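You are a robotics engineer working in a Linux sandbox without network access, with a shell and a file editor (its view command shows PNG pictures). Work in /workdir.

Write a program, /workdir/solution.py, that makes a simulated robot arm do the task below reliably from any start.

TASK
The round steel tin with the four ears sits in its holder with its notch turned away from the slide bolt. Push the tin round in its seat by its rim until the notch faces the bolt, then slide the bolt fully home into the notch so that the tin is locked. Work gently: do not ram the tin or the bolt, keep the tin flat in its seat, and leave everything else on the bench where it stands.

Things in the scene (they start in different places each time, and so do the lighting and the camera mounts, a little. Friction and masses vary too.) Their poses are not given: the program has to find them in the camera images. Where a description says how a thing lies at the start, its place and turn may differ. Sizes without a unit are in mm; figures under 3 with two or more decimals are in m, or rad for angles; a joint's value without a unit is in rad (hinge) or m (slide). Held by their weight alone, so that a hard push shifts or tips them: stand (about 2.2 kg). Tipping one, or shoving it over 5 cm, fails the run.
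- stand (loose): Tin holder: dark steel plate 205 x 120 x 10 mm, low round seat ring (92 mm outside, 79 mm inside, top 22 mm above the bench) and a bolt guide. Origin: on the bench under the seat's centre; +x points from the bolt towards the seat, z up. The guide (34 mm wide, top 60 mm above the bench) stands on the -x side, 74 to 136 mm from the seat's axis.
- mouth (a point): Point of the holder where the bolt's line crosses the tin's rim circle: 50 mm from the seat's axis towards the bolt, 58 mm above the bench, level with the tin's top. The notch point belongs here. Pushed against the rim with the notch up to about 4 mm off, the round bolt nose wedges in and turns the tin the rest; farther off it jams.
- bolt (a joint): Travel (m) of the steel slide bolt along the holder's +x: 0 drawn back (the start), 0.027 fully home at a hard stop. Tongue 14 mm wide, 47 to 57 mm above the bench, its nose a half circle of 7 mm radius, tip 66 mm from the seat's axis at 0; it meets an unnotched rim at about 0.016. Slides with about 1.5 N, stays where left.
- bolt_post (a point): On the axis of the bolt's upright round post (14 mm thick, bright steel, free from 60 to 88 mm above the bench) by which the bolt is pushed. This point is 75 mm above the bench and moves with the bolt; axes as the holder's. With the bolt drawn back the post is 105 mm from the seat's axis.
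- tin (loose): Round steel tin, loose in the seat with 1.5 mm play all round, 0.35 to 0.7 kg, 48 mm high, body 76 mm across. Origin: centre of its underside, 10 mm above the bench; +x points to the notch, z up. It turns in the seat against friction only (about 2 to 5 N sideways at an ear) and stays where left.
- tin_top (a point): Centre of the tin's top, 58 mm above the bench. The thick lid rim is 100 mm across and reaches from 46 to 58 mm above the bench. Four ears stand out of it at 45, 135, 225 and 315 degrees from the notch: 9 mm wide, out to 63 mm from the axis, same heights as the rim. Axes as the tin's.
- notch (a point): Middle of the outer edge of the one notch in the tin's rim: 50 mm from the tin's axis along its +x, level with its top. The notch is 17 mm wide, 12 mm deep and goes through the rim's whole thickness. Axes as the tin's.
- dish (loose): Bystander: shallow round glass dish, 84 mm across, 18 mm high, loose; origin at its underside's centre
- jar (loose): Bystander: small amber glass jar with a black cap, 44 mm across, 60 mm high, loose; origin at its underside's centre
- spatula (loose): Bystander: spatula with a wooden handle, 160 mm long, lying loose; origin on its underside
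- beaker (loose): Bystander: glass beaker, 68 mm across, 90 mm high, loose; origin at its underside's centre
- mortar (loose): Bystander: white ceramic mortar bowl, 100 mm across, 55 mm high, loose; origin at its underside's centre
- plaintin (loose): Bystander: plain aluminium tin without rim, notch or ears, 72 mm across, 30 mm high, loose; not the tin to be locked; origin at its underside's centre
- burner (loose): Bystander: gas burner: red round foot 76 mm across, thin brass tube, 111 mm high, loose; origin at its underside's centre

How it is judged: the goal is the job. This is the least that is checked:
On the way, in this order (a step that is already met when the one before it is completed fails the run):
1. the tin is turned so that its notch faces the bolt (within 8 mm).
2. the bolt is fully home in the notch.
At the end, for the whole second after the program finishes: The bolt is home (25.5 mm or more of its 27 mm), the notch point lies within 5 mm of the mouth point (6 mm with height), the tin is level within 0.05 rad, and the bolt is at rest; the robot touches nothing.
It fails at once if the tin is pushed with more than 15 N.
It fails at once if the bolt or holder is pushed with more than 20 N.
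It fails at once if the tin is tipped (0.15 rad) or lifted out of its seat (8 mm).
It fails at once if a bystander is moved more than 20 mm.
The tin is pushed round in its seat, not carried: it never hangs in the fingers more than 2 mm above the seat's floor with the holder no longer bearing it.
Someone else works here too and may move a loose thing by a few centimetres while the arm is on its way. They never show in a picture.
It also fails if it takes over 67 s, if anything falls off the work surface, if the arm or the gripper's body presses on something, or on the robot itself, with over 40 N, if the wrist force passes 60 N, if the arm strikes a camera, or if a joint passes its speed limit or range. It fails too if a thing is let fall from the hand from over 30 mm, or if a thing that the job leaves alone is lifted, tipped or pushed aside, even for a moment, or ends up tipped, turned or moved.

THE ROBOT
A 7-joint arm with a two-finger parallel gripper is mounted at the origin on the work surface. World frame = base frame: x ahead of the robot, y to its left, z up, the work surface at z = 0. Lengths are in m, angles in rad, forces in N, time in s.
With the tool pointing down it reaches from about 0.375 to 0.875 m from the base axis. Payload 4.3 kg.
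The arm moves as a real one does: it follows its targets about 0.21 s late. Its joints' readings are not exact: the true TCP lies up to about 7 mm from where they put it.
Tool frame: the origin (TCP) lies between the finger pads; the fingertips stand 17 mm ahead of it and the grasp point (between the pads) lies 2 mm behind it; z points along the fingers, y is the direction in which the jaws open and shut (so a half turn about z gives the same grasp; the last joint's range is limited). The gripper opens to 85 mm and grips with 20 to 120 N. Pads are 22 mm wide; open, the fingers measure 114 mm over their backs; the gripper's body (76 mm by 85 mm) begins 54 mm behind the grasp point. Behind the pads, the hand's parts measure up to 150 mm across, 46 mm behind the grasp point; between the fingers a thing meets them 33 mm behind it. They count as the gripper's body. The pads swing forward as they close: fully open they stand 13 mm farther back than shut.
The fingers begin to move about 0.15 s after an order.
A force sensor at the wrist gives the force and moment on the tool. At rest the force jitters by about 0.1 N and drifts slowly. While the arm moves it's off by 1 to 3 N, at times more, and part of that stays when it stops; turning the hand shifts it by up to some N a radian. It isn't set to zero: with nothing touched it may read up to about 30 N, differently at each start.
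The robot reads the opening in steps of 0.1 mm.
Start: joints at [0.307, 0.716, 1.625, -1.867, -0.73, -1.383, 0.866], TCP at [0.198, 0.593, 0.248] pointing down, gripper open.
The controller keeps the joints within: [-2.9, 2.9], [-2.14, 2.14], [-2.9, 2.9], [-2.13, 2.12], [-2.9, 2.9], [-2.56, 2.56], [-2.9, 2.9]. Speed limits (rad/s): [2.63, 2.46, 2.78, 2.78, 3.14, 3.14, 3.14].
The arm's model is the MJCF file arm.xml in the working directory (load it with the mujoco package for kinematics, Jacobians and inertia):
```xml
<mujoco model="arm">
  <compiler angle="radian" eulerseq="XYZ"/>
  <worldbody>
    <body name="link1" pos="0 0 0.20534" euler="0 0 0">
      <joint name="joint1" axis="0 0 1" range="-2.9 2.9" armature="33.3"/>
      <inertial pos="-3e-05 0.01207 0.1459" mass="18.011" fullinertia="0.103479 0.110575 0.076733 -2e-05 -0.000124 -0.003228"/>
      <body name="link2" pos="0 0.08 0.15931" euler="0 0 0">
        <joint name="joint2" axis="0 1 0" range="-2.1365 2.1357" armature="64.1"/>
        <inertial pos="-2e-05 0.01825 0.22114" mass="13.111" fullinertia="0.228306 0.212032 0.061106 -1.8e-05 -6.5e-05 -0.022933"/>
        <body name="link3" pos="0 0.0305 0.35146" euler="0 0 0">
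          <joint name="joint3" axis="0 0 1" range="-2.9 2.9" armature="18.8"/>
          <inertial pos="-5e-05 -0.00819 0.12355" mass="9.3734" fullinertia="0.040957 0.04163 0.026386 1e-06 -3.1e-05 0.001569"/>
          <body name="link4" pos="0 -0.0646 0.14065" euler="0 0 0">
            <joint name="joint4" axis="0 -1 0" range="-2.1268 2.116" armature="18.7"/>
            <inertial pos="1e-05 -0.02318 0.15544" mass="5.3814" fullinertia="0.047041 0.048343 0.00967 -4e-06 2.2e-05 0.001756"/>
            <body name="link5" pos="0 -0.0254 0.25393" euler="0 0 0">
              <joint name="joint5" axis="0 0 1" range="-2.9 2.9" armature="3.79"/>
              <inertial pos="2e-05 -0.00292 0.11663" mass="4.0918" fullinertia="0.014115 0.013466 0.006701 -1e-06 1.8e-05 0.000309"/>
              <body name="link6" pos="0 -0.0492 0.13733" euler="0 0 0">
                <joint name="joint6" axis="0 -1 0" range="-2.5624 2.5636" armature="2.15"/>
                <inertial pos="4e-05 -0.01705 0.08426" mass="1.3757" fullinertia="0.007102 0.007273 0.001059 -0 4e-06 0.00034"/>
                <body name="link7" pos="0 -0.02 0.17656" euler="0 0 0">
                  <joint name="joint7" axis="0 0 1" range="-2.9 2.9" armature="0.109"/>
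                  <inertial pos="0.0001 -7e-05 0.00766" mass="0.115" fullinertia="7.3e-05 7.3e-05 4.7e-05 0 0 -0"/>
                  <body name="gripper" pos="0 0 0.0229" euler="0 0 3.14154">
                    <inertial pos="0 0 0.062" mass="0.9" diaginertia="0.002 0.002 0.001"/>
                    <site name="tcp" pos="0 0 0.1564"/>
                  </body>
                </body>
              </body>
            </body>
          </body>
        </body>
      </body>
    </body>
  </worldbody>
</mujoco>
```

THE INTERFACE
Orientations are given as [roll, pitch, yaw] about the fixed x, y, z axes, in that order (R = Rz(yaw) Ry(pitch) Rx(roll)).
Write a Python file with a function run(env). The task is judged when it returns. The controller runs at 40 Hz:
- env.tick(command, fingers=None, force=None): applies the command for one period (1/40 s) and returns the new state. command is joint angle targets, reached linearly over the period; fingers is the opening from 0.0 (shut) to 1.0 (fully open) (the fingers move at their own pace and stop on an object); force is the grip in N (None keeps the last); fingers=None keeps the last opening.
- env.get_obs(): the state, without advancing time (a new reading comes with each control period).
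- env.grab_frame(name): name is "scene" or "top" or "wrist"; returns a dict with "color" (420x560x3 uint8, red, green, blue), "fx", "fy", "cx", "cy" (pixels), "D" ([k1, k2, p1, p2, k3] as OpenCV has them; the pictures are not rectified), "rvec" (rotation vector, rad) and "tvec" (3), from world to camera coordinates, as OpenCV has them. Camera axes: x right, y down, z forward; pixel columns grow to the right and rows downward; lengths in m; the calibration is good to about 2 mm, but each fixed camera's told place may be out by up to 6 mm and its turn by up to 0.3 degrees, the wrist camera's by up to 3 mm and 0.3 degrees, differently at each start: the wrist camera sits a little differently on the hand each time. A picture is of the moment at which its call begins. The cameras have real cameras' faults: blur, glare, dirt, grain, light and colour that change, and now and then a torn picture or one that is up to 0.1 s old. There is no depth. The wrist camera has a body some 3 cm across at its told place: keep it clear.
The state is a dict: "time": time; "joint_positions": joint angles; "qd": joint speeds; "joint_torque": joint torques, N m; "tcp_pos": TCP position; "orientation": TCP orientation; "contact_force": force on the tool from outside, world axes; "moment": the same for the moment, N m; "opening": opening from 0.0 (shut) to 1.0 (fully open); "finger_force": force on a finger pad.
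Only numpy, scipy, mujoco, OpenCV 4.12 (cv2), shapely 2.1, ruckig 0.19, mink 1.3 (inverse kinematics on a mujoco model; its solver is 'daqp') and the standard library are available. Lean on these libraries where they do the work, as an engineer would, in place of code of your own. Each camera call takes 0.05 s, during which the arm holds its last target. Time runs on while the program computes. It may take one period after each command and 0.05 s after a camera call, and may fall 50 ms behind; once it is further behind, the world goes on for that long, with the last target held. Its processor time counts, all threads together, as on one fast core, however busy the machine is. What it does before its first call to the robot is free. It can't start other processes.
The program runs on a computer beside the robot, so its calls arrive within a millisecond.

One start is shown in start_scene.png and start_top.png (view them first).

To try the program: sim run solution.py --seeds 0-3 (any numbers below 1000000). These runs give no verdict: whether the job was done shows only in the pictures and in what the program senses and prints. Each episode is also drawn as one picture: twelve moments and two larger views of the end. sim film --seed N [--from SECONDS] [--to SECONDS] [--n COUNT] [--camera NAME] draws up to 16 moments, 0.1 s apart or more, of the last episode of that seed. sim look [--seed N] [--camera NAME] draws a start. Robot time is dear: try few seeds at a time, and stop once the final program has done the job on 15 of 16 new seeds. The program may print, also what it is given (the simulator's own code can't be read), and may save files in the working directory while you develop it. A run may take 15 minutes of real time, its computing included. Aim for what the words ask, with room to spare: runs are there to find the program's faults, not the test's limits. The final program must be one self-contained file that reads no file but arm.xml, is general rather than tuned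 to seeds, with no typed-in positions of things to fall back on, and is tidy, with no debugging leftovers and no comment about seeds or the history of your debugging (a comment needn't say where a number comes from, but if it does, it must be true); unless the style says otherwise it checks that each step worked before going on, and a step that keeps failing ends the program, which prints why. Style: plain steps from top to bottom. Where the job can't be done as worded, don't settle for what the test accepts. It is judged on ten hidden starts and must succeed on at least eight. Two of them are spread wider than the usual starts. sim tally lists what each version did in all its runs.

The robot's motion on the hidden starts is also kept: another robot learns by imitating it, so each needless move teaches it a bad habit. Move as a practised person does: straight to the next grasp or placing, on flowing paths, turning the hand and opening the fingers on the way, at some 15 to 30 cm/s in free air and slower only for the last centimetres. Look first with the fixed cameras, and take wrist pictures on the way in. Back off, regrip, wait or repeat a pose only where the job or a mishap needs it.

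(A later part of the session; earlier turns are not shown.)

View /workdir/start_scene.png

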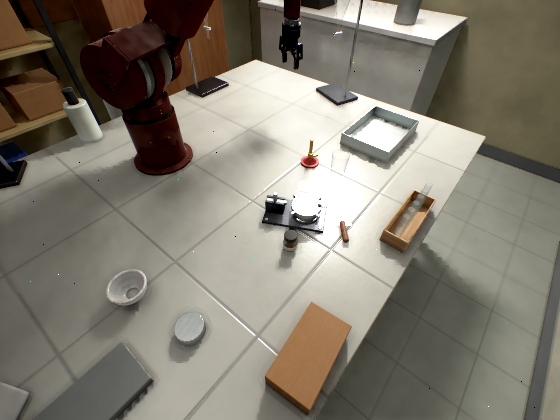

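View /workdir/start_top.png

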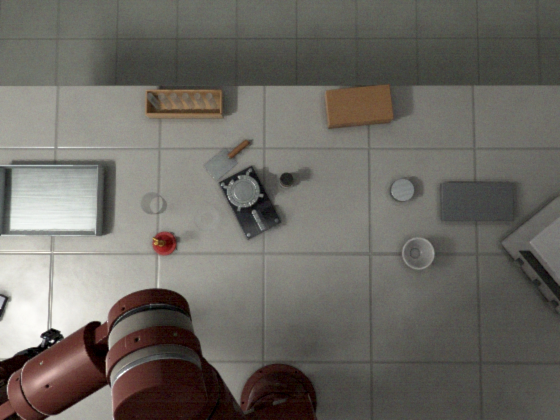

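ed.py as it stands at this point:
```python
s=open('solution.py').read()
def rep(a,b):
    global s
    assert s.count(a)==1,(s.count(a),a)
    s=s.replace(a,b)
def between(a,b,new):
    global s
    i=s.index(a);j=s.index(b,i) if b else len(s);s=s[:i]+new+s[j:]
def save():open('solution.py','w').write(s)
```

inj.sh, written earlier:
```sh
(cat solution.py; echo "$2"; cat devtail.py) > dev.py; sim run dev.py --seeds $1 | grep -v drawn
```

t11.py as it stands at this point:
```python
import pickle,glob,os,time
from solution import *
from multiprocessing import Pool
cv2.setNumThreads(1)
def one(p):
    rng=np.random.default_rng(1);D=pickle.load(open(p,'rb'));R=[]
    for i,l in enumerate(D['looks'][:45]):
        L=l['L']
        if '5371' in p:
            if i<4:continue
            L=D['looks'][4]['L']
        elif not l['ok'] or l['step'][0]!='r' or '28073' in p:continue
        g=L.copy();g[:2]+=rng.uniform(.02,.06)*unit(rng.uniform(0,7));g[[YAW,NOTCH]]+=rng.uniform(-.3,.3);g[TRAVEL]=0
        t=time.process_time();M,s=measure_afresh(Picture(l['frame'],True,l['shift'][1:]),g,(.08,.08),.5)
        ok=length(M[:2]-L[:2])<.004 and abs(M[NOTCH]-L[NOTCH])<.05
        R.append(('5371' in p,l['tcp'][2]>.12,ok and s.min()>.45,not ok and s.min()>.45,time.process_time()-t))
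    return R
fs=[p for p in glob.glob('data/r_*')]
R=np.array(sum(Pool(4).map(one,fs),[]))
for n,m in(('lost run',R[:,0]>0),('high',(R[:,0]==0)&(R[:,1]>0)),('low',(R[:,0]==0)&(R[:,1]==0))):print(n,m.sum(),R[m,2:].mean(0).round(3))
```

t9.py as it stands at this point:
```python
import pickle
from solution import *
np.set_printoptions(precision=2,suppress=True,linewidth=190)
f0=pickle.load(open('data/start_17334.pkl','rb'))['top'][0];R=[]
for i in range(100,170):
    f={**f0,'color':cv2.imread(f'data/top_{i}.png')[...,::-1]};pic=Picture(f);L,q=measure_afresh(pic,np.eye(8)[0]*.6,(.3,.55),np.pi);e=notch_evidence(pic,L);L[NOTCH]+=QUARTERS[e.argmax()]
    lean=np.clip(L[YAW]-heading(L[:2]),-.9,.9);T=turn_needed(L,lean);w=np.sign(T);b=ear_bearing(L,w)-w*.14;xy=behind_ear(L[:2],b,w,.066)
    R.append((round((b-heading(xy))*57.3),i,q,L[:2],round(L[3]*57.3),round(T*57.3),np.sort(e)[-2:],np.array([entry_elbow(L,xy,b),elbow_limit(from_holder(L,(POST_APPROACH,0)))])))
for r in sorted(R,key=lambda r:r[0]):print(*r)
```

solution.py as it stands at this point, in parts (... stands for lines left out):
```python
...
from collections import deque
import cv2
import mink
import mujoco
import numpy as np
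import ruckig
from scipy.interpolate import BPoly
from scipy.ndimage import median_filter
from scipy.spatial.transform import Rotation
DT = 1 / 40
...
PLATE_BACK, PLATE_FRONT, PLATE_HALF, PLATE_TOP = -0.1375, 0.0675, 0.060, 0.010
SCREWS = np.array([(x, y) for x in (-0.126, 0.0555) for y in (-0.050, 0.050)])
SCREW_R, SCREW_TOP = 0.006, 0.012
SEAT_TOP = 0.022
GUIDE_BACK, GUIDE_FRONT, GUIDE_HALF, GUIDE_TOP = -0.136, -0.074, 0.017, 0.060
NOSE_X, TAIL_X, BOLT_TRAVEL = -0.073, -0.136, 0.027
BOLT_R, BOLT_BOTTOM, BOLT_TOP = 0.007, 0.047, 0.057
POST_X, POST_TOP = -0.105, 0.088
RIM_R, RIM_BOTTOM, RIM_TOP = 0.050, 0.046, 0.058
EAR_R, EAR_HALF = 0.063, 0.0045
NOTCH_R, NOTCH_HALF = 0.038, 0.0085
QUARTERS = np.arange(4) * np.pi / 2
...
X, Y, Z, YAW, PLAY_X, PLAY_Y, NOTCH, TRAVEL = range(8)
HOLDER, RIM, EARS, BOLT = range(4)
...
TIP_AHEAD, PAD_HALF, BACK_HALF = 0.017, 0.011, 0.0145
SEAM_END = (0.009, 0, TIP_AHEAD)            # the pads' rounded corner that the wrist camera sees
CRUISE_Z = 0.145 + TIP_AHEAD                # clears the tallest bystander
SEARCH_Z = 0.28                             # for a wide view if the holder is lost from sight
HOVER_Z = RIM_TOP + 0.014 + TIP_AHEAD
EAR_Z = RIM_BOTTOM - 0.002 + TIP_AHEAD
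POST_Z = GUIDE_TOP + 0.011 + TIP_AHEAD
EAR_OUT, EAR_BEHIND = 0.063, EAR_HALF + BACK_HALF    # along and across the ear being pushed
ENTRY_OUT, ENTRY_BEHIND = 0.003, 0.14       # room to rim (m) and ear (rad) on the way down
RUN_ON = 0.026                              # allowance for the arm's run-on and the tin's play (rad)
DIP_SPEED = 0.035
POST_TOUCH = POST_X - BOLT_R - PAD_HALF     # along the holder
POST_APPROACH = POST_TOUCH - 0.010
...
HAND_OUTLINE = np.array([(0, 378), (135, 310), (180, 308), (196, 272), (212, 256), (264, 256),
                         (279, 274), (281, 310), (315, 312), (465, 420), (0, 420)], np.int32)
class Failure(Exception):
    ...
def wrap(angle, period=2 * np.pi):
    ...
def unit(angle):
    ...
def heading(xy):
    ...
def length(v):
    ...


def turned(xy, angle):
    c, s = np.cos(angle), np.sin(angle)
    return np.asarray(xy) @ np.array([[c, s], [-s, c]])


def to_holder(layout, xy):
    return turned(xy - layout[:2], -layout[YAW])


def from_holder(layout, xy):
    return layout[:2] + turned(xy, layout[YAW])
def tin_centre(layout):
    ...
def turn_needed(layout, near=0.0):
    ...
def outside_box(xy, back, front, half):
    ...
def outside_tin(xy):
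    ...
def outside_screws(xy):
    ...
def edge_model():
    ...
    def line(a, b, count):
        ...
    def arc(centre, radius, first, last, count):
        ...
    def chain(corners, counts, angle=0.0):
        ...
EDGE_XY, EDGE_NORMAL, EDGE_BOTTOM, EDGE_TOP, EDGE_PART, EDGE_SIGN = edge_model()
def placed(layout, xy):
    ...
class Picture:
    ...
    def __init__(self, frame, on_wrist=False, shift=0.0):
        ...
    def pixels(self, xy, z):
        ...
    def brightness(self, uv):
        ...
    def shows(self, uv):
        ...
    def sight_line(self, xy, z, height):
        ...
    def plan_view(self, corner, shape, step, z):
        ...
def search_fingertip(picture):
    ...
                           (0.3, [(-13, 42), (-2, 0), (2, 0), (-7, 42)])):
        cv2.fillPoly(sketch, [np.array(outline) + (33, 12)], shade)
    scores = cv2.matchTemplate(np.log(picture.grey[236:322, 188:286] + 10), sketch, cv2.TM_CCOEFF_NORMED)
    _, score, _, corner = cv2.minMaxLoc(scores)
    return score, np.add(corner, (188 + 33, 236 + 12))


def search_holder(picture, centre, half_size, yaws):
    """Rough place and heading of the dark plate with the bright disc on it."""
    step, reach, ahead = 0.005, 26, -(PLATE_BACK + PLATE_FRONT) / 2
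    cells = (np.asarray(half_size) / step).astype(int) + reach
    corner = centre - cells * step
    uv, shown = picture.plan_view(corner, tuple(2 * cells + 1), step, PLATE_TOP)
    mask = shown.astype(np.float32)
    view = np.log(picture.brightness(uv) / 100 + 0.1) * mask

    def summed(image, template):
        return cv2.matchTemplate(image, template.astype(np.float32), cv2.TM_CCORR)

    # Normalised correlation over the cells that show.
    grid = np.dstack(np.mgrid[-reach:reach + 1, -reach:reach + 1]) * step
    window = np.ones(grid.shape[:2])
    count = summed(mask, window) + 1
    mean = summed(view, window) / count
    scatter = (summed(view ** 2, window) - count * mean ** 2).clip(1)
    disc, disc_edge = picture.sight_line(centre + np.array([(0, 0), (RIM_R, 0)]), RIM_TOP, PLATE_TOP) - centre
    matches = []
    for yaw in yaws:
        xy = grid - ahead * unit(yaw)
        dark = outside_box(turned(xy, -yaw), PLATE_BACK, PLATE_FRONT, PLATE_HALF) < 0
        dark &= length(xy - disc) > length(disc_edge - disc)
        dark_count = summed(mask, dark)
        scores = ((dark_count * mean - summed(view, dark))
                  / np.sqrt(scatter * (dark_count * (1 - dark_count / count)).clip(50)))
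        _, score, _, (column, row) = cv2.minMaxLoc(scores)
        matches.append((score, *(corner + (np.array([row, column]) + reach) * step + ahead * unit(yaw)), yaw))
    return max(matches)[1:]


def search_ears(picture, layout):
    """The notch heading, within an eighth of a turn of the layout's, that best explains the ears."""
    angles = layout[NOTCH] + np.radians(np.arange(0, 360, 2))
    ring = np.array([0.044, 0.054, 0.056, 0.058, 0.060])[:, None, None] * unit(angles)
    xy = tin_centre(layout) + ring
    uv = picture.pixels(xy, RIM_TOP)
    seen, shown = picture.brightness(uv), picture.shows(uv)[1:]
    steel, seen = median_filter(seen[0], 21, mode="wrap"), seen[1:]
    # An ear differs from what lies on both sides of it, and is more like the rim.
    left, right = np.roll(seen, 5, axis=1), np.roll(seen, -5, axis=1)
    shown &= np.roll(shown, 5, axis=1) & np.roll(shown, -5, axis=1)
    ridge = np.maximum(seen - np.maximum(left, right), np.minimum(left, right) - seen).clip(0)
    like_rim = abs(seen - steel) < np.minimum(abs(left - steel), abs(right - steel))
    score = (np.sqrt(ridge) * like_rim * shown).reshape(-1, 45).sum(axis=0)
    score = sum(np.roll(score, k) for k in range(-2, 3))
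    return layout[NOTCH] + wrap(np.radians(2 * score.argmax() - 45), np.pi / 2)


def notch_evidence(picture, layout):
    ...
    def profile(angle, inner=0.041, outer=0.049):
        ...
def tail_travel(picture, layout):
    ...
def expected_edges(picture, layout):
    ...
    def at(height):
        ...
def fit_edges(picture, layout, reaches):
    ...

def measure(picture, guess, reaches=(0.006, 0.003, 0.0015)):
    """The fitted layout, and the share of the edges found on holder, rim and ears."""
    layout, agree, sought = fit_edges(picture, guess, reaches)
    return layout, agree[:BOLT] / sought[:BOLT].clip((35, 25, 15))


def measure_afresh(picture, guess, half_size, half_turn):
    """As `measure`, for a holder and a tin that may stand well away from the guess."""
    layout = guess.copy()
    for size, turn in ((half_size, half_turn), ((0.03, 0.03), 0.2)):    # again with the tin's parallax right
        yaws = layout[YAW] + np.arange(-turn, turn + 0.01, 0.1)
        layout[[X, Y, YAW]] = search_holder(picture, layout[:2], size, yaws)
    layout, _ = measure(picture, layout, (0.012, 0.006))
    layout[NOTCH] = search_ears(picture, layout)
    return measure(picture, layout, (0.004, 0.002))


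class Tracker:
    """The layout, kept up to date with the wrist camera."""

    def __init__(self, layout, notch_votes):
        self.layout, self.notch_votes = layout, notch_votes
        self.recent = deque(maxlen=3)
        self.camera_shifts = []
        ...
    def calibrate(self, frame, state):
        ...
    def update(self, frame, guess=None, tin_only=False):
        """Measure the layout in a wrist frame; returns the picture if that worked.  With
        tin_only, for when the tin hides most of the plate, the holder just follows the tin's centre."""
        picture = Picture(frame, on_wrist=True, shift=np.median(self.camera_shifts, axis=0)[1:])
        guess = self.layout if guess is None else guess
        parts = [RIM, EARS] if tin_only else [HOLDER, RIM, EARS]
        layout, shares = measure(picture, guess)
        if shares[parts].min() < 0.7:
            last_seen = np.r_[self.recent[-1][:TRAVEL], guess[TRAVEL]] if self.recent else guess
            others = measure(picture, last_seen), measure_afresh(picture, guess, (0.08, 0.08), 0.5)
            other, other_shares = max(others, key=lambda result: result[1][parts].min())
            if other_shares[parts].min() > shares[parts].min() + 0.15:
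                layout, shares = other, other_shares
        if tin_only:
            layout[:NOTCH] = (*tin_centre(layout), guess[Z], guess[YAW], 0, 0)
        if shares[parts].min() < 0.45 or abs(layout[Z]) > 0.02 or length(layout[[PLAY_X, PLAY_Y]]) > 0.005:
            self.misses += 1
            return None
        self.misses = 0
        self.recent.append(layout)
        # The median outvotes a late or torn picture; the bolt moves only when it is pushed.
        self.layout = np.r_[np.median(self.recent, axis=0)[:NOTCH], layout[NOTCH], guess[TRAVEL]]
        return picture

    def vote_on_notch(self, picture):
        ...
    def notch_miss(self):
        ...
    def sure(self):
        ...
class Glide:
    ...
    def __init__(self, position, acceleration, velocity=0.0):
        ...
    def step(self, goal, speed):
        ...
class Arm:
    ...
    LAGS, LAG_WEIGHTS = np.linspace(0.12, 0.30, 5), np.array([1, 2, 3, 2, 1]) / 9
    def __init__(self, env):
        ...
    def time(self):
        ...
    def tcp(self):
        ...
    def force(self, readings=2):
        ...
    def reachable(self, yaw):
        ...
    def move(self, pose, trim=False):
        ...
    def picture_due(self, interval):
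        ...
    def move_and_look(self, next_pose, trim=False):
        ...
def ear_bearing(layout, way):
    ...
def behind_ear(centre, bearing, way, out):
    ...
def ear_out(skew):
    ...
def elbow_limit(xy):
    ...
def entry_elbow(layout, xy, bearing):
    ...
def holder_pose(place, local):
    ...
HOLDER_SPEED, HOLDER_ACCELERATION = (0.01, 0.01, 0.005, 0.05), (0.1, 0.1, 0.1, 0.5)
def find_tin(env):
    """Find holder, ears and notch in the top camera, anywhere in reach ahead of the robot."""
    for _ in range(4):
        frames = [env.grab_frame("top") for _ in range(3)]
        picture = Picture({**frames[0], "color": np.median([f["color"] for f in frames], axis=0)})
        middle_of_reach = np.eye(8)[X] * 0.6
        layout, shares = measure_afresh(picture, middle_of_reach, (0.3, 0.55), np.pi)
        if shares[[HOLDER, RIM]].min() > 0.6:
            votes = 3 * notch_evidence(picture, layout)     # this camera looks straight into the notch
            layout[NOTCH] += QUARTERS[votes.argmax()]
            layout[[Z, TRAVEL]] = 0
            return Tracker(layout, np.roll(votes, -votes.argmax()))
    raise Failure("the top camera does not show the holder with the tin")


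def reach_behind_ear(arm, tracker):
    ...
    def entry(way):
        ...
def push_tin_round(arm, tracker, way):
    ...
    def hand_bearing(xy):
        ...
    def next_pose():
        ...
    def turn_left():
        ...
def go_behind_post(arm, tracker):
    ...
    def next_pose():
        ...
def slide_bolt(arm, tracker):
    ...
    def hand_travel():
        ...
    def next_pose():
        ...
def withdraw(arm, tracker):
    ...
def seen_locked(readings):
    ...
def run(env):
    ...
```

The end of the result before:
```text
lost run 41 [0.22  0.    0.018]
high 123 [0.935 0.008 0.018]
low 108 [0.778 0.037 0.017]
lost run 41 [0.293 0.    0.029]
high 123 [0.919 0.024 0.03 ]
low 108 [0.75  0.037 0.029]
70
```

```bash
cd /workdir; sed -e 's/^        R.append/        if not(ok and s.min()>.45) and ("5371" not in p or i%4==0):\n            P=Picture(l["frame"],True,l["shift"][1:]);c=np.array(search_holder(P,g[:2],(.08,.08),g[YAW]+np.arange(-.5,.51,.1)));c2=np.array(search_holder(P,c[:2],(.03,.03),c[2]+np.arange(-.2,.21,.1)));S=np.array([1e3,1e3,57]);print(p[7:12],i,round(l["tcp"][2],2),((c-L[[0,1,3]])*S).round(),((c2-L[[0,1,3]])*S).round(),((M-L)[[0,1,2,3,6]]*[1e3,1e3,1e3,57,57]).round(),s.round(2),flush=True)\n        R.append/' t11.py > t12.py; OMP_NUM_THREADS=1 python t12.py
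```

```text
37680 1 0.18 [-4. -2. -1.] [-1. -3. -1.] [ 0. -0.  2. -0.  4.] [0.92 0.52 1.  ]
7099. 5 0.14 [9. 1. 2.] [14.  3.  2.] [ 12.   1. -24.  -0.   8.] [0.57 0.51 0.52]
20496 9 0.08 [ 8.  1. 11.] [10. -4.  5.] [ 13.  -7.  -2.  -0. -23.] [0.81 0.36 0.67]
7099. 10 0.07 [10.  1.  5.] [15. -4. -1.] [15.  0. -3. -0. 60.] [0.62 0.4  0.26]
37680 9 0.08 [115. -17.  30.] [145. -13.  24.] [153. -24.  -2.  15.   0.] [0.09 0.   0.  ]
92541 2 0.18 [-7.  3. -1.] [2. 5. 5.] [ 7. -5. -9.  3. 26.] [0.57 0.4  0.53]
6311. 24 0.09 [ -9. -13.  -1.] [ 3. -5. -1.] [-1. -2.  1.  2. -0.] [0.44 0.72 0.8 ]
92541 4 0.16 [ 9. -0.  2.] [13. -0.  2.] [ 12.  -2. -31.  -0.  23.] [0.56 0.59 0.3 ]
6311. 29 0.09 [11.  5. -3.] [14.  2. -3.] [14.  7. -2. -0. 12.] [0.55 0.45 0.4 ]
24419 8 0.08 [8. 1. 5.] [10. -8. -1.] [13. -6. -1. -0.  9.] [0.83 0.4  0.53]
92541 9 0.07 [10.  1. -1.] [14. -1. -1.] [13.  1. -5.  1. 60.] [0.5 0.5 0.7]
24419 9 0.08 [133. -68.   1.] [137. -57.   7.] [135. -57.  -5.   1.   0.] [0.27 0.   0.  ]
38006 2 0.17 [-2. -3. -1.] [ 3. -1. -1.] [ 3. -3. -4.  2.  2.] [0.96 0.44 0.88]
27670 2 0.18 [-4.  1. -1.] [-1.  2. -1.] [-0. -0. -0. -0. -6.] [0.93 0.76 0.82]
27670 9 0.07 [ 8.  4. -1.] [11.  5. -1.] [ 12.   5.  -4.   0. -12.] [0.66 0.38 0.58]
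80180 3 0.17 [-6.  0. -1.] [ 0.  1. -1.] [  4.  -7.  -6.  -3. -14.] [0.43 0.24 0.45]
5371. 8 0.09 [134.  20. -18.] [137.  45.  -7.] [141.  53.  -3.  -4.  -5.] [0.21 0.   0.47]
32492 7 0.11 [115. 103.  25.] [125.  97.  19.] [122. 106.  -1.  22.  18.] [0.15 0.16 0.26]
32492 8 0.09 [ 89. 113.  37.] [111. 110.  26.] [120. 108.  -8.  24.  37.] [0.16 0.24 0.  ]
5371. 12 0.09 [136.  16. -21.] [145.  39. -10.] [145.  44.  -2.  -9.  -8.] [0.19 0.   0.4 ]
32492 9 0.08 [ 45. -16.  39.] [ 24. -12.  51.] [ 20.  -3. -22.  56.  44.] [0.08 0.25 0.39]
13387 4 0.16 [9. 0. 2.] [13. -8. -4.] [15. -4. -5. -0.  0.] [0.53 0.22 0.46]
32492 10 0.07 [135.  31. -16.] [159.  50. -10.] [166.  67.  -1.  -4. -43.] [0.29 0.   0.  ]
5371. 16 0.09 [-1.  2. -1.] [ 2. -0. -1.] [ -1.   0.  -1.  -0. -20.] [0.88 0.91 0.18]
13387 9 0.08 [49. -9. -1.] [54. -1.  5.] [ 52.  -4. -24.  -2.  -1.] [0.25 0.28 0.6 ]
22606 5 0.14 [3. 3. 2.] [ 3. -3.  2.] [ -0.  -0.   0.  -0. -20.] [0.77 0.79 0.06]
89525 8 0.08 [ 9. -4. -1.] [14. -4. -1.] [14. -3. -2. -0. 14.] [0.6  0.68 0.52]
5371. 20 0.09 [137.  12. -22.] [141.  40. -11.] [145.  50.  -3.  -6.  -7.] [0.16 0.   0.47]
13387 10 0.07 [115. -34.   1.] [150. -28.   1.] [138. -28.  10.  -2. -33.] [0.22 0.   0.  ]
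89525 9 0.08 [115.  -9.  19.] [140.  -7.  13.] [133.  -2.  -1.  12.  18.] [0.21 0.   0.  ]
5371. 24 0.09 [131.  11. -24.] [135.  33. -12.] [136.  49.  -2.  -5.  -8.] [0.19 0.   0.53]
5371. 28 0.09 [-2.  2. -3.] [ 1. -0. -3.] [ -1.   0.  -0.  -0. -21.] [0.89 0.91 0.19]
27982 9 0.07 [14.  4.  5.] [18.  1.  5.] [17.  2.  3. -1. 18.] [0.62 0.27 0.33]
7969. 9 0.08 [-1. -0.  1.] [ 3. -1.  1.] [ 0.  0. -9.  0. -1.] [0.92 0.42 0.92]
76148 9 0.08 [ 132. -105.    7.] [ 192. -153.    1.] [ 204. -159.    1.   -1.  -43.] [0.34 0.   0.  ]
5371. 32 0.09 [123.  21. -17.] [142.  38. -12.] [138.  47.  -3.  -6. -11.] [0.14 0.   0.4 ]
5371. 36 0.09 [ 0. -4.  2.] [2. 1. 2.] [ -1.   0.  -0.  -0. -19.] [0.87 0.88 0.24]
68201 8 0.09 [ 4. -1. -1.] [ 8. -3. -1.] [  6.  -7. -22.   2.  -4.] [0.52 0.54 0.53]
68201 9 0.08 [136. -34.  13.] [145. -61.   1.] [145. -69.   5.  -4. -43.] [0.14 0.   0.  ]
55092 6 0.12 [53. 10. -1.] [57. 13. -1.] [ 48.   8.   8.  -1. -26.] [0.4  0.04 0.15]
39494 5 0.14 [ 9. -1.  2.] [14. -1.  2.] [  4.  -3. -22.   3.   7.] [0.28 0.24 0.53]
55092 7 0.09 [-4.  1.  2.] [55. 16.  2.] [48.  8.  1. -2. 13.] [0.3  0.12 0.43]
5371. 44 0.11 [135.  14. -21.] [144.  43.  -9.] [147.  55.  -2.  -4.  -5.] [0.2  0.   0.27]
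55092 8 0.08 [56. 17.  3.] [60. 18.  3.] [ 44.   6.  -1.  -3. -19.] [0.28 0.45 0.29]
55092 9 0.08 [59. 10. -1.] [62. 22.  5.] [67. 14.  7. -0. 36.] [0.48 0.12 0.45]
61835 9 0.08 [9. 0. 5.] [13. -7.  5.] [ 12.  -5. -10.   3.  10.] [0.52 0.62 0.48]
lost run 41 [0.293 0.    0.039]
high 123 [0.919 0.024 0.039]
low 108 [0.75  0.037 0.041]
```

```bash
cd /workdir; python - <<'E'
from ed import *
between("def search_holder","def search_ears",'''def search_holder(picture):
    """Rough place and heading of the dark plate with the bright disc on it, seen from far
    above, anywhere in the arm's reach ahead."""
    step, reach, ahead = 0.005, 26, -(PLATE_BACK + PLATE_FRONT) / 2
    corner = np.array([0.15, -0.7])
    uv, _ = picture.plan_view(corner, (175, 281), step, PLATE_TOP)
    view = np.log(picture.brightness(uv) + 10)
    matches = []
    for yaw in np.arange(-np.pi, np.pi, 0.1):
        xy = turned(square_grid(reach) * step, -yaw) - (ahead, 0)
        bright = (outside_box(xy, PLATE_BACK, PLATE_FRONT, PLATE_HALF) > 0) | (length(xy) < RIM_R)
        scores = cv2.matchTemplate(view, bright.astype(np.float32), cv2.TM_CCOEFF_NORMED)
        _, score, _, cell = cv2.minMaxLoc(scores)
        matches.append((score, *(corner + np.add(cell[::-1], reach) * step + ahead * unit(yaw)), yaw))
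    return max(matches)[1:]


def search_rim(picture, layout):
    """Centre of the rim's circle within 9 cm of the layout's, found by the directions of edges."""
    step, reach, span = 0.0015, 35, 95
    corner = layout[:2] - span * step
    uv, shown = picture.plan_view(corner, (2 * span + 1,) * 2, step, layout[Z] + RIM_TOP)
    slope = np.dstack(np.gradient(np.log(picture.brightness(uv) + 10)))
    edges = unit(2 * heading(slope)) * (length(slope).clip(max=0.05) * shown)[..., None]
    grid = square_grid(reach) * step
    ring = unit(2 * heading(grid)) * (abs(length(grid) - RIM_R) < step)[..., None]
    scores = cv2.matchTemplate(edges.astype(np.float32), ring.astype(np.float32), cv2.TM_CCORR)
    return corner + np.add(cv2.minMaxLoc(scores)[3][::-1], reach) * step


def search_heading(picture, layout):
    """The holder's heading, near the layout's, at which the plate's outline is darkest inside."""
    yaws, plate = layout[YAW] + np.linspace(-0.6, 0.6, 31), EDGE_SIGN > 0
    outer, inner = (picture.pixels(np.array([layout[:2] + turned((EDGE_XY + out * EDGE_NORMAL)[plate], yaw)
                                             for yaw in yaws]), layout[Z] + PLATE_TOP)
                    for out in (0.004, -0.004))
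    contrast = np.log((picture.brightness(outer) + 10) / (picture.brightness(inner) + 10))
    return yaws[(contrast.clip(0, 0.5) * picture.shows(outer) * picture.shows(inner)).sum(axis=1).argmax()]


''')
rep("def to_holder(",'''def square_grid(reach):
    return np.dstack(np.mgrid[-reach:reach + 1, -reach:reach + 1])


def to_holder(''')
between("def measure_afresh","class Tracker",'''def measure_afresh(picture, guess):
    """Measurements of a holder that may have been moved: with the tin as it sat, and turned."""
    moved = guess.copy()
    moved[:2], moved[[PLAY_X, PLAY_Y]] = search_rim(picture, guess), 0
    moved[[YAW, NOTCH]] += search_heading(picture, moved) - guess[YAW]
    spun = moved.copy()
    spun[NOTCH] = search_ears(picture, moved)
    return [measure(picture, layout, (0.005, 0.002)) for layout in (moved, spun)]


''')
rep("measure_afresh(picture, guess, (0.08, 0.08), 0.5)","*measure_afresh(picture, guess)")
between("        middle_of_reach =","        if shares[[HOLDER, RIM]]",'''        layout = np.zeros(8)
        layout[[X, Y, YAW]] = search_holder(picture)
        layout, _ = measure(picture, layout, (0.012, 0.006))
        layout[NOTCH] = search_ears(picture, layout)
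        layout, shares = measure(picture, layout, (0.004, 0.002))
''')
rep("in the top camera, anywhere in reach ahead of the robot.","with the top camera.")
save()
t=open('t11.py').read().replace("M,s=measure_afresh(Picture(l['frame'],True,l['shift'][1:]),g,(.08,.08),.5)","M,s=max(measure_afresh(Picture(l['frame'],True,l['shift'][1:]),g),key=lambda r:r[1].min())");open('t11.py','w').write(t)
t=open('t9.py').read().replace("L,q=measure_afresh(pic,np.eye(8)[0]*.6,(.3,.55),np.pi)","L=np.zeros(8);L[[X,Y,YAW]]=search_holder(pic);L,_=measure(pic,L,(.012,.006));L[NOTCH]=search_ears(pic,L);L,q=measure(pic,L,(.004,.002))");open('t9.py','w').write(t)
E
OMP_NUM_THREADS=1 python t11.py; OMP_NUM_THREADS=1 python t9.py | tr -d '[]' | awk '{if($3<.9||$4<.9||$5<.75)print}END{print NR}'
```

```text
lost run 41 [1.    0.    0.019]
high 123 [0.935 0.008 0.02 ]
low 108 [0.972 0.    0.02 ]
70
```

```bash
cd /workdir; rm data/r_*; J='
_up=Tracker.update;_cal=Tracker.calibrate;_ft=find_tin;_off=np.array(OFF)
def _shift(f):return {**f,"tvec":f["tvec"]-Rotation.from_rotvec(f["rvec"]).apply(_off)}
def find_tin(env):
    t=_ft(env);t.layout[:2]+=_off[:2];return t
def _c(s,f,st):
    if st["tcp_pos"][2]<ZZ:_off[:]=0
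    _cal(s,f,st)
Tracker.calibrate=_c
Tracker.update=lambda s,f,*a,**k:_up(s,_shift(f),*a,**k)'
sh inj.sh 43 "OFF=[.03,-.025,0];ZZ=.16$J"; sh inj.sh 45 "OFF=[.02,.04,0];ZZ=.125$J"; sh inj.sh 41 '
_ft=find_tin
def find_tin(env):
    t=_ft(env);t.layout[NOTCH]+=np.pi;t.notch_votes=np.array([0,-.3,-.1,-.3]);return t'; sed -n '/^def tail_travel/,/^class Glide/p' solution.py; awk 'length>115' solution.py
```

```text
seed 43: ran (15.3 s)
  peaks (forces smoothed over 0.04 s; joint_speed as a share of its limit): {'wrist_N': 6.28, 'joint_speed': 0.59}
  printed:
    The bolt was felt to stop and is seen at 27.1 mm.
    The tin is locked.
    key 5371 xy [ 0.535 -0.112] yaw 23 turn -115 votes [ 1.2  -0.45 -0.51 -0.51] miss 1 / 42 [('reach', 0.0), ('push_', 4.8), ('go_be', 8.5), ('slide', 10.0), ('withd', 13.0)]
       over deg 2.2 r 62.4-69.8 F push 2.3 lead 0.8 side 0.8 z -1.0 moved from top 34 stand shift 0.2 q4 -2.09 elbow 0.78>-0.40 skew -8 votes [ 2.6 -1.9 -1.7 -1.5]
1 run
seed 45: ran (18.32 s)
  peaks (forces smoothed over 0.04 s; joint_speed as a share of its limit): {'wrist_N': 5.6, 'joint_speed': 0.53}
  printed:
    Attempt 1 failed: the tin moved while the fingers went down.
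    The bolt was felt to stop and is seen at 27.3 mm.
    The tin is locked.
    key 67864 xy [ 0.557 -0.076] yaw 22 turn 155 votes [ 1.2  -0.49 -0.51 -0.39] miss 2 / 54 [('reach', 0.0), ('withd', 4.6), ('reach', 5.7), ('push_', 7.1), ('go_be', 11.6), ('slide', 13.1), ('withd', 16.0)]
       over deg -2.5 r 64.4-68.9 F push 1.1 lead -0.5 side 0.9 z -1.5 moved from top 50 stand shift 0.0 q4 -2.04 elbow -0.76>-0.59 skew 8 votes [ 3.8 -1.2 -1.5 -0.4]
1 run
seed 41: ran (18.2 s)
  peaks (forces smoothed over 0.04 s; joint_speed as a share of its limit): {'wrist_N': 8.68, 'joint_speed': 0.59}
  printed:
    The bolt was felt to stop and is seen at 26.8 mm.
    The tin is locked.
    key 6311 xy [0.561 0.155] yaw 22 turn -28 votes [ 0.  -0.3 -0.1 -0.3] miss 9 / 59 [('reach', 0.0), ('push_', 7.0), ('go_be', 11.4), ('slide', 12.9), ('withd', 15.9)]
       over deg 1.2 r 65.0-69.6 F push 2.8 lead 1.5 side 1.1 z 2.1 moved from top 16 stand shift 0.0 q4 -1.99 elbow -0.90>-0.90 skew 451 votes [ 3.9 -0.9 -2.2 -2.1]
1 run
def tail_travel(picture, layout):
    """The bolt's travel, read from its bright tail in the dark guide; None if that is hidden."""
    travels = np.arange(0.010, 0.032, 0.0002)
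    strip = np.dstack(np.meshgrid(TAIL_X + travels, np.linspace(-0.004, 0.004, 5)))
    uv = picture.pixels(from_holder(layout, strip), layout[Z] + BOLT_TOP)
    shown = picture.shows(uv).all(axis=0)
    rise = np.convolve(np.gradient(np.sqrt(picture.brightness(uv).mean(axis=0))), np.ones(7), "same") * shown
    return travels[rise.argmax()] if shown[travels > 0.023].all() else None


def expected_edges(picture, layout):
    """Height at which each model edge shows, its sign (0 if either) and whether it is usable."""
    xy = placed(layout, EDGE_XY)
    normal = placed(layout, EDGE_XY + EDGE_NORMAL) - xy
    depth = picture.eye[2] - layout[Z] - EDGE_TOP
    facing = ((picture.eye[:2] - xy) * normal).sum(axis=1) / depth
    side_pixels = facing * (EDGE_TOP - EDGE_BOTTOM) * picture.matrix[0, 0] / depth
    plate = EDGE_SIGN > 0
    z = layout[Z] + np.where(facing < 0, EDGE_TOP, np.where(plate, EDGE_BOTTOM, (EDGE_TOP + EDGE_BOTTOM) / 2))

    def at(height):
        return picture.sight_line(xy, z, layout[Z] + height)

    hidden = np.zeros(len(xy), bool)
    for height in (SEAT_TOP, RIM_BOTTOM, GUIDE_TOP):
        hidden |= outside_tin(turned(at(height) - tin_centre(layout), -layout[NOTCH])) < 0.003
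        hidden |= outside_box(to_holder(layout, at(height)), GUIDE_BACK, GUIDE_FRONT, GUIDE_HALF) < 0.003
    behind = to_holder(layout, at(PLATE_TOP))
    off_plate = outside_box(behind, PLATE_BACK, PLATE_FRONT, PLATE_HALF)
    muddled = (side_pixels > 2.5) | (abs(off_plate) < 0.003) | (outside_screws(behind) < 0.002)
    sign = np.where((EDGE_PART != HOLDER) & (off_plate > 0), 0, EDGE_SIGN)
    return z, sign, ~np.where(EDGE_PART == HOLDER, hidden, muddled)


def fit_edges(picture, layout, reaches):
    """Pull the layout onto the picture's edges, searching within each reach in turn.
    Returns it with the number of edge points that agree, and that were sought, per part."""
    spread = np.array([0.01, 0.01, 0.004, 0.1, 0.0007, 0.0007, 0.1, 0.005])
    prior = layout.copy()
    prior[[PLAY_X, PLAY_Y]] = 0
    for reach in reaches:
        z, sign, usable = expected_edges(picture, layout)
        xy = placed(layout, EDGE_XY)
        uv = picture.pixels(xy, z)
        slope = np.stack([picture.pixels(xy + d[:2], z + d[2]) - uv for d in np.eye(3) * 1e-4], axis=2) / 1e-4
        normal = placed(layout, EDGE_XY + EDGE_NORMAL) - xy
        along = np.einsum("nij,nj->ni", slope[..., :2], turned(normal, np.pi / 2))
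        across = unit(heading(along) + np.pi / 2)
        scale = picture.matrix[0, 0] / length(picture.eye - (*layout[:2], RIM_BOTTOM))

        # The strongest edge of the right sign across each model point.
        offsets = np.arange(-1, 1.01, 1 / 16) * (reach * scale + 1)
        scan = uv[:, None] + offsets[:, None] * across[:, None]
        outer, inner = (picture.brightness(scan + side * across[:, None]) for side in (1, -1))
        rise = np.where(sign[:, None] == 0, abs(outer - inner), (outer - inner) * sign[:, None])
        best = (rise / (outer + inner + 20) * (1 - 0.5 * (offsets / offsets[-1]) ** 2)).argmax(axis=1)
        strength = np.take_along_axis(rise, best[:, None], axis=1)
        peak = (rise - 0.7 * strength).clip(1e-6) * (abs(offsets - offsets[best, None]) < 2.5)
        miss = (peak * offsets).sum(axis=1) / peak.sum(axis=1)
        usable &= picture.shows(scan).all(axis=1) & (length(xy - picture.eye[:2]) < 1.3 * (picture.eye[2] - z))
        found = usable & (strength[:, 0] > 4)

        # A robust linear step.  Its extra unknown is how far blur spreads bright over dark.
        moves = np.stack([np.c_[placed(layout + d, EDGE_XY) - xy, np.full(len(xy), d[Z])]
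                          for d in np.diag(spread) * 1e-3], axis=2) / 1e-3
        bloom = 0.2 * np.sign(np.take_along_axis(inner - outer, best[:, None], axis=1))
        gain = np.c_[np.einsum("ni,nij,njk->nk", across, slope, moves), bloom]
        pull = np.r_[(prior - layout) / spread, 0]
        trust = found * (strength[:, 0] / 20).clip(max=1)
        step = np.zeros(9)
        for tolerance in np.geomspace(reach * scale, max(0.7, 0.15 * reach * scale), 6):
            weighted = gain.T * trust / (1 + ((gain @ step - miss) / tolerance) ** 2)
            step = np.linalg.solve(weighted @ gain + np.eye(9), weighted @ miss + pull)
        layout = layout + step[:8] * spread
    agree = found & (abs(gain @ step - miss) < max(1.2, 0.0008 * scale))
    # An edge need not show against the bench or in glare.
    sought = agree | (usable & (sign != 0) & (inner.min(axis=1) < 200))
    parts = EDGE_PART.astype(int)
    return layout, np.bincount(parts, agree), np.bincount(parts, sought)


def measure(picture, guess, reaches=(0.006, 0.003, 0.0015)):
    """The fitted layout, and the share of the edges found on holder, rim and ears."""
    layout, agree, sought = fit_edges(picture, guess, reaches)
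    return layout, agree[:BOLT] / sought[:BOLT].clip((35, 25, 15))


def measure_afresh(picture, guess):
    """Measurements of a holder that may have been moved: with the tin as it sat, and turned."""
    moved = guess.copy()
    moved[:2], moved[[PLAY_X, PLAY_Y]] = search_rim(picture, guess), 0
    moved[[YAW, NOTCH]] += search_heading(picture, moved) - guess[YAW]
    spun = moved.copy()
    spun[NOTCH] = search_ears(picture, moved)
    return [measure(picture, layout, (0.005, 0.002)) for layout in (moved, spun)]


class Tracker:
    """The layout, kept up to date with the wrist camera."""

    def __init__(self, layout, notch_votes):
        self.layout, self.notch_votes = layout, notch_votes
        self.recent = deque(maxlen=3)
        self.camera_shifts = []
        self.misses = 0

    def calibrate(self, frame, state):
        """Note how far the camera stands from its told place, from where it sees the fingertip."""
        picture = Picture(frame, on_wrist=True)
        score, pixel = search_fingertip(picture)
        tip = state["tcp_pos"] + Rotation.from_euler("xyz", state["orientation"]).apply(SEAM_END)
        depth = (picture.rotation.apply(tip) + picture.tvec)[2]
        shift = (picture.pixels(tip[:2], tip[2]) - pixel) * depth / frame["fx"]
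        self.camera_shifts = sorted(self.camera_shifts + [(score, *shift, 0)])[-3:]

    def update(self, frame, guess=None, tin_only=False):
        """Measure the layout in a wrist frame; returns the picture if that worked.  With
        tin_only, for when the tin hides most of the plate, the holder just follows the tin's centre."""
        picture = Picture(frame, on_wrist=True, shift=np.median(self.camera_shifts, axis=0)[1:])
        guess = self.layout if guess is None else guess
        parts = [RIM, EARS] if tin_only else [HOLDER, RIM, EARS]
        layout, shares = measure(picture, guess)
        if shares[parts].min() < 0.7:
            last_seen = np.r_[self.recent[-1][:TRAVEL], guess[TRAVEL]] if self.recent else guess
            others = measure(picture, last_seen), *measure_afresh(picture, guess)
            other, other_shares = max(others, key=lambda result: result[1][parts].min())
            if other_shares[parts].min() > shares[parts].min() + 0.15:
                layout, shares = other, other_shares
        if tin_only:
            layout[:NOTCH] = (*tin_centre(layout), guess[Z], guess[YAW], 0, 0)
        if shares[parts].min() < 0.45 or abs(layout[Z]) > 0.02 or length(layout[[PLAY_X, PLAY_Y]]) > 0.005:
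            self.misses += 1
            return None
        self.misses = 0
        self.recent.append(layout)
        # The median outvotes a late or torn picture; the bolt moves only when it is pushed.
        self.layout = np.r_[np.median(self.recent, axis=0)[:NOTCH], layout[NOTCH], guess[TRAVEL]]
        return picture

    def vote_on_notch(self, picture):
        """Move the notch to the gap between the ears for which all pictures so far speak most."""
        votes = self.notch_votes + notch_evidence(picture, self.recent[-1])
        for layout in (self.layout, *self.recent):
            layout[NOTCH] += QUARTERS[votes.argmax()]
        self.notch_votes = np.roll(votes, -votes.argmax())

    def notch_miss(self):
        """How far along the rim the notch is from the mouth."""
        return RIM_R * abs(np.median([turn_needed(layout) for layout in self.recent or [self.layout]]))

    def sure(self):
        """Whether the last pictures agree and the notch stands out."""
        if self.misses > 1 or len(self.recent) < 3:
            return False
        last = self.recent[-1]
        return (length(tin_centre(last) - tin_centre(self.layout)) < 0.003
                and abs(last[NOTCH] - np.median(self.recent, axis=0)[NOTCH]) < 0.06
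                and self.notch_votes[0] - self.notch_votes[1:].max() > 0.3)


# ---------------------------------------------------------------- moving

class Glide:
```

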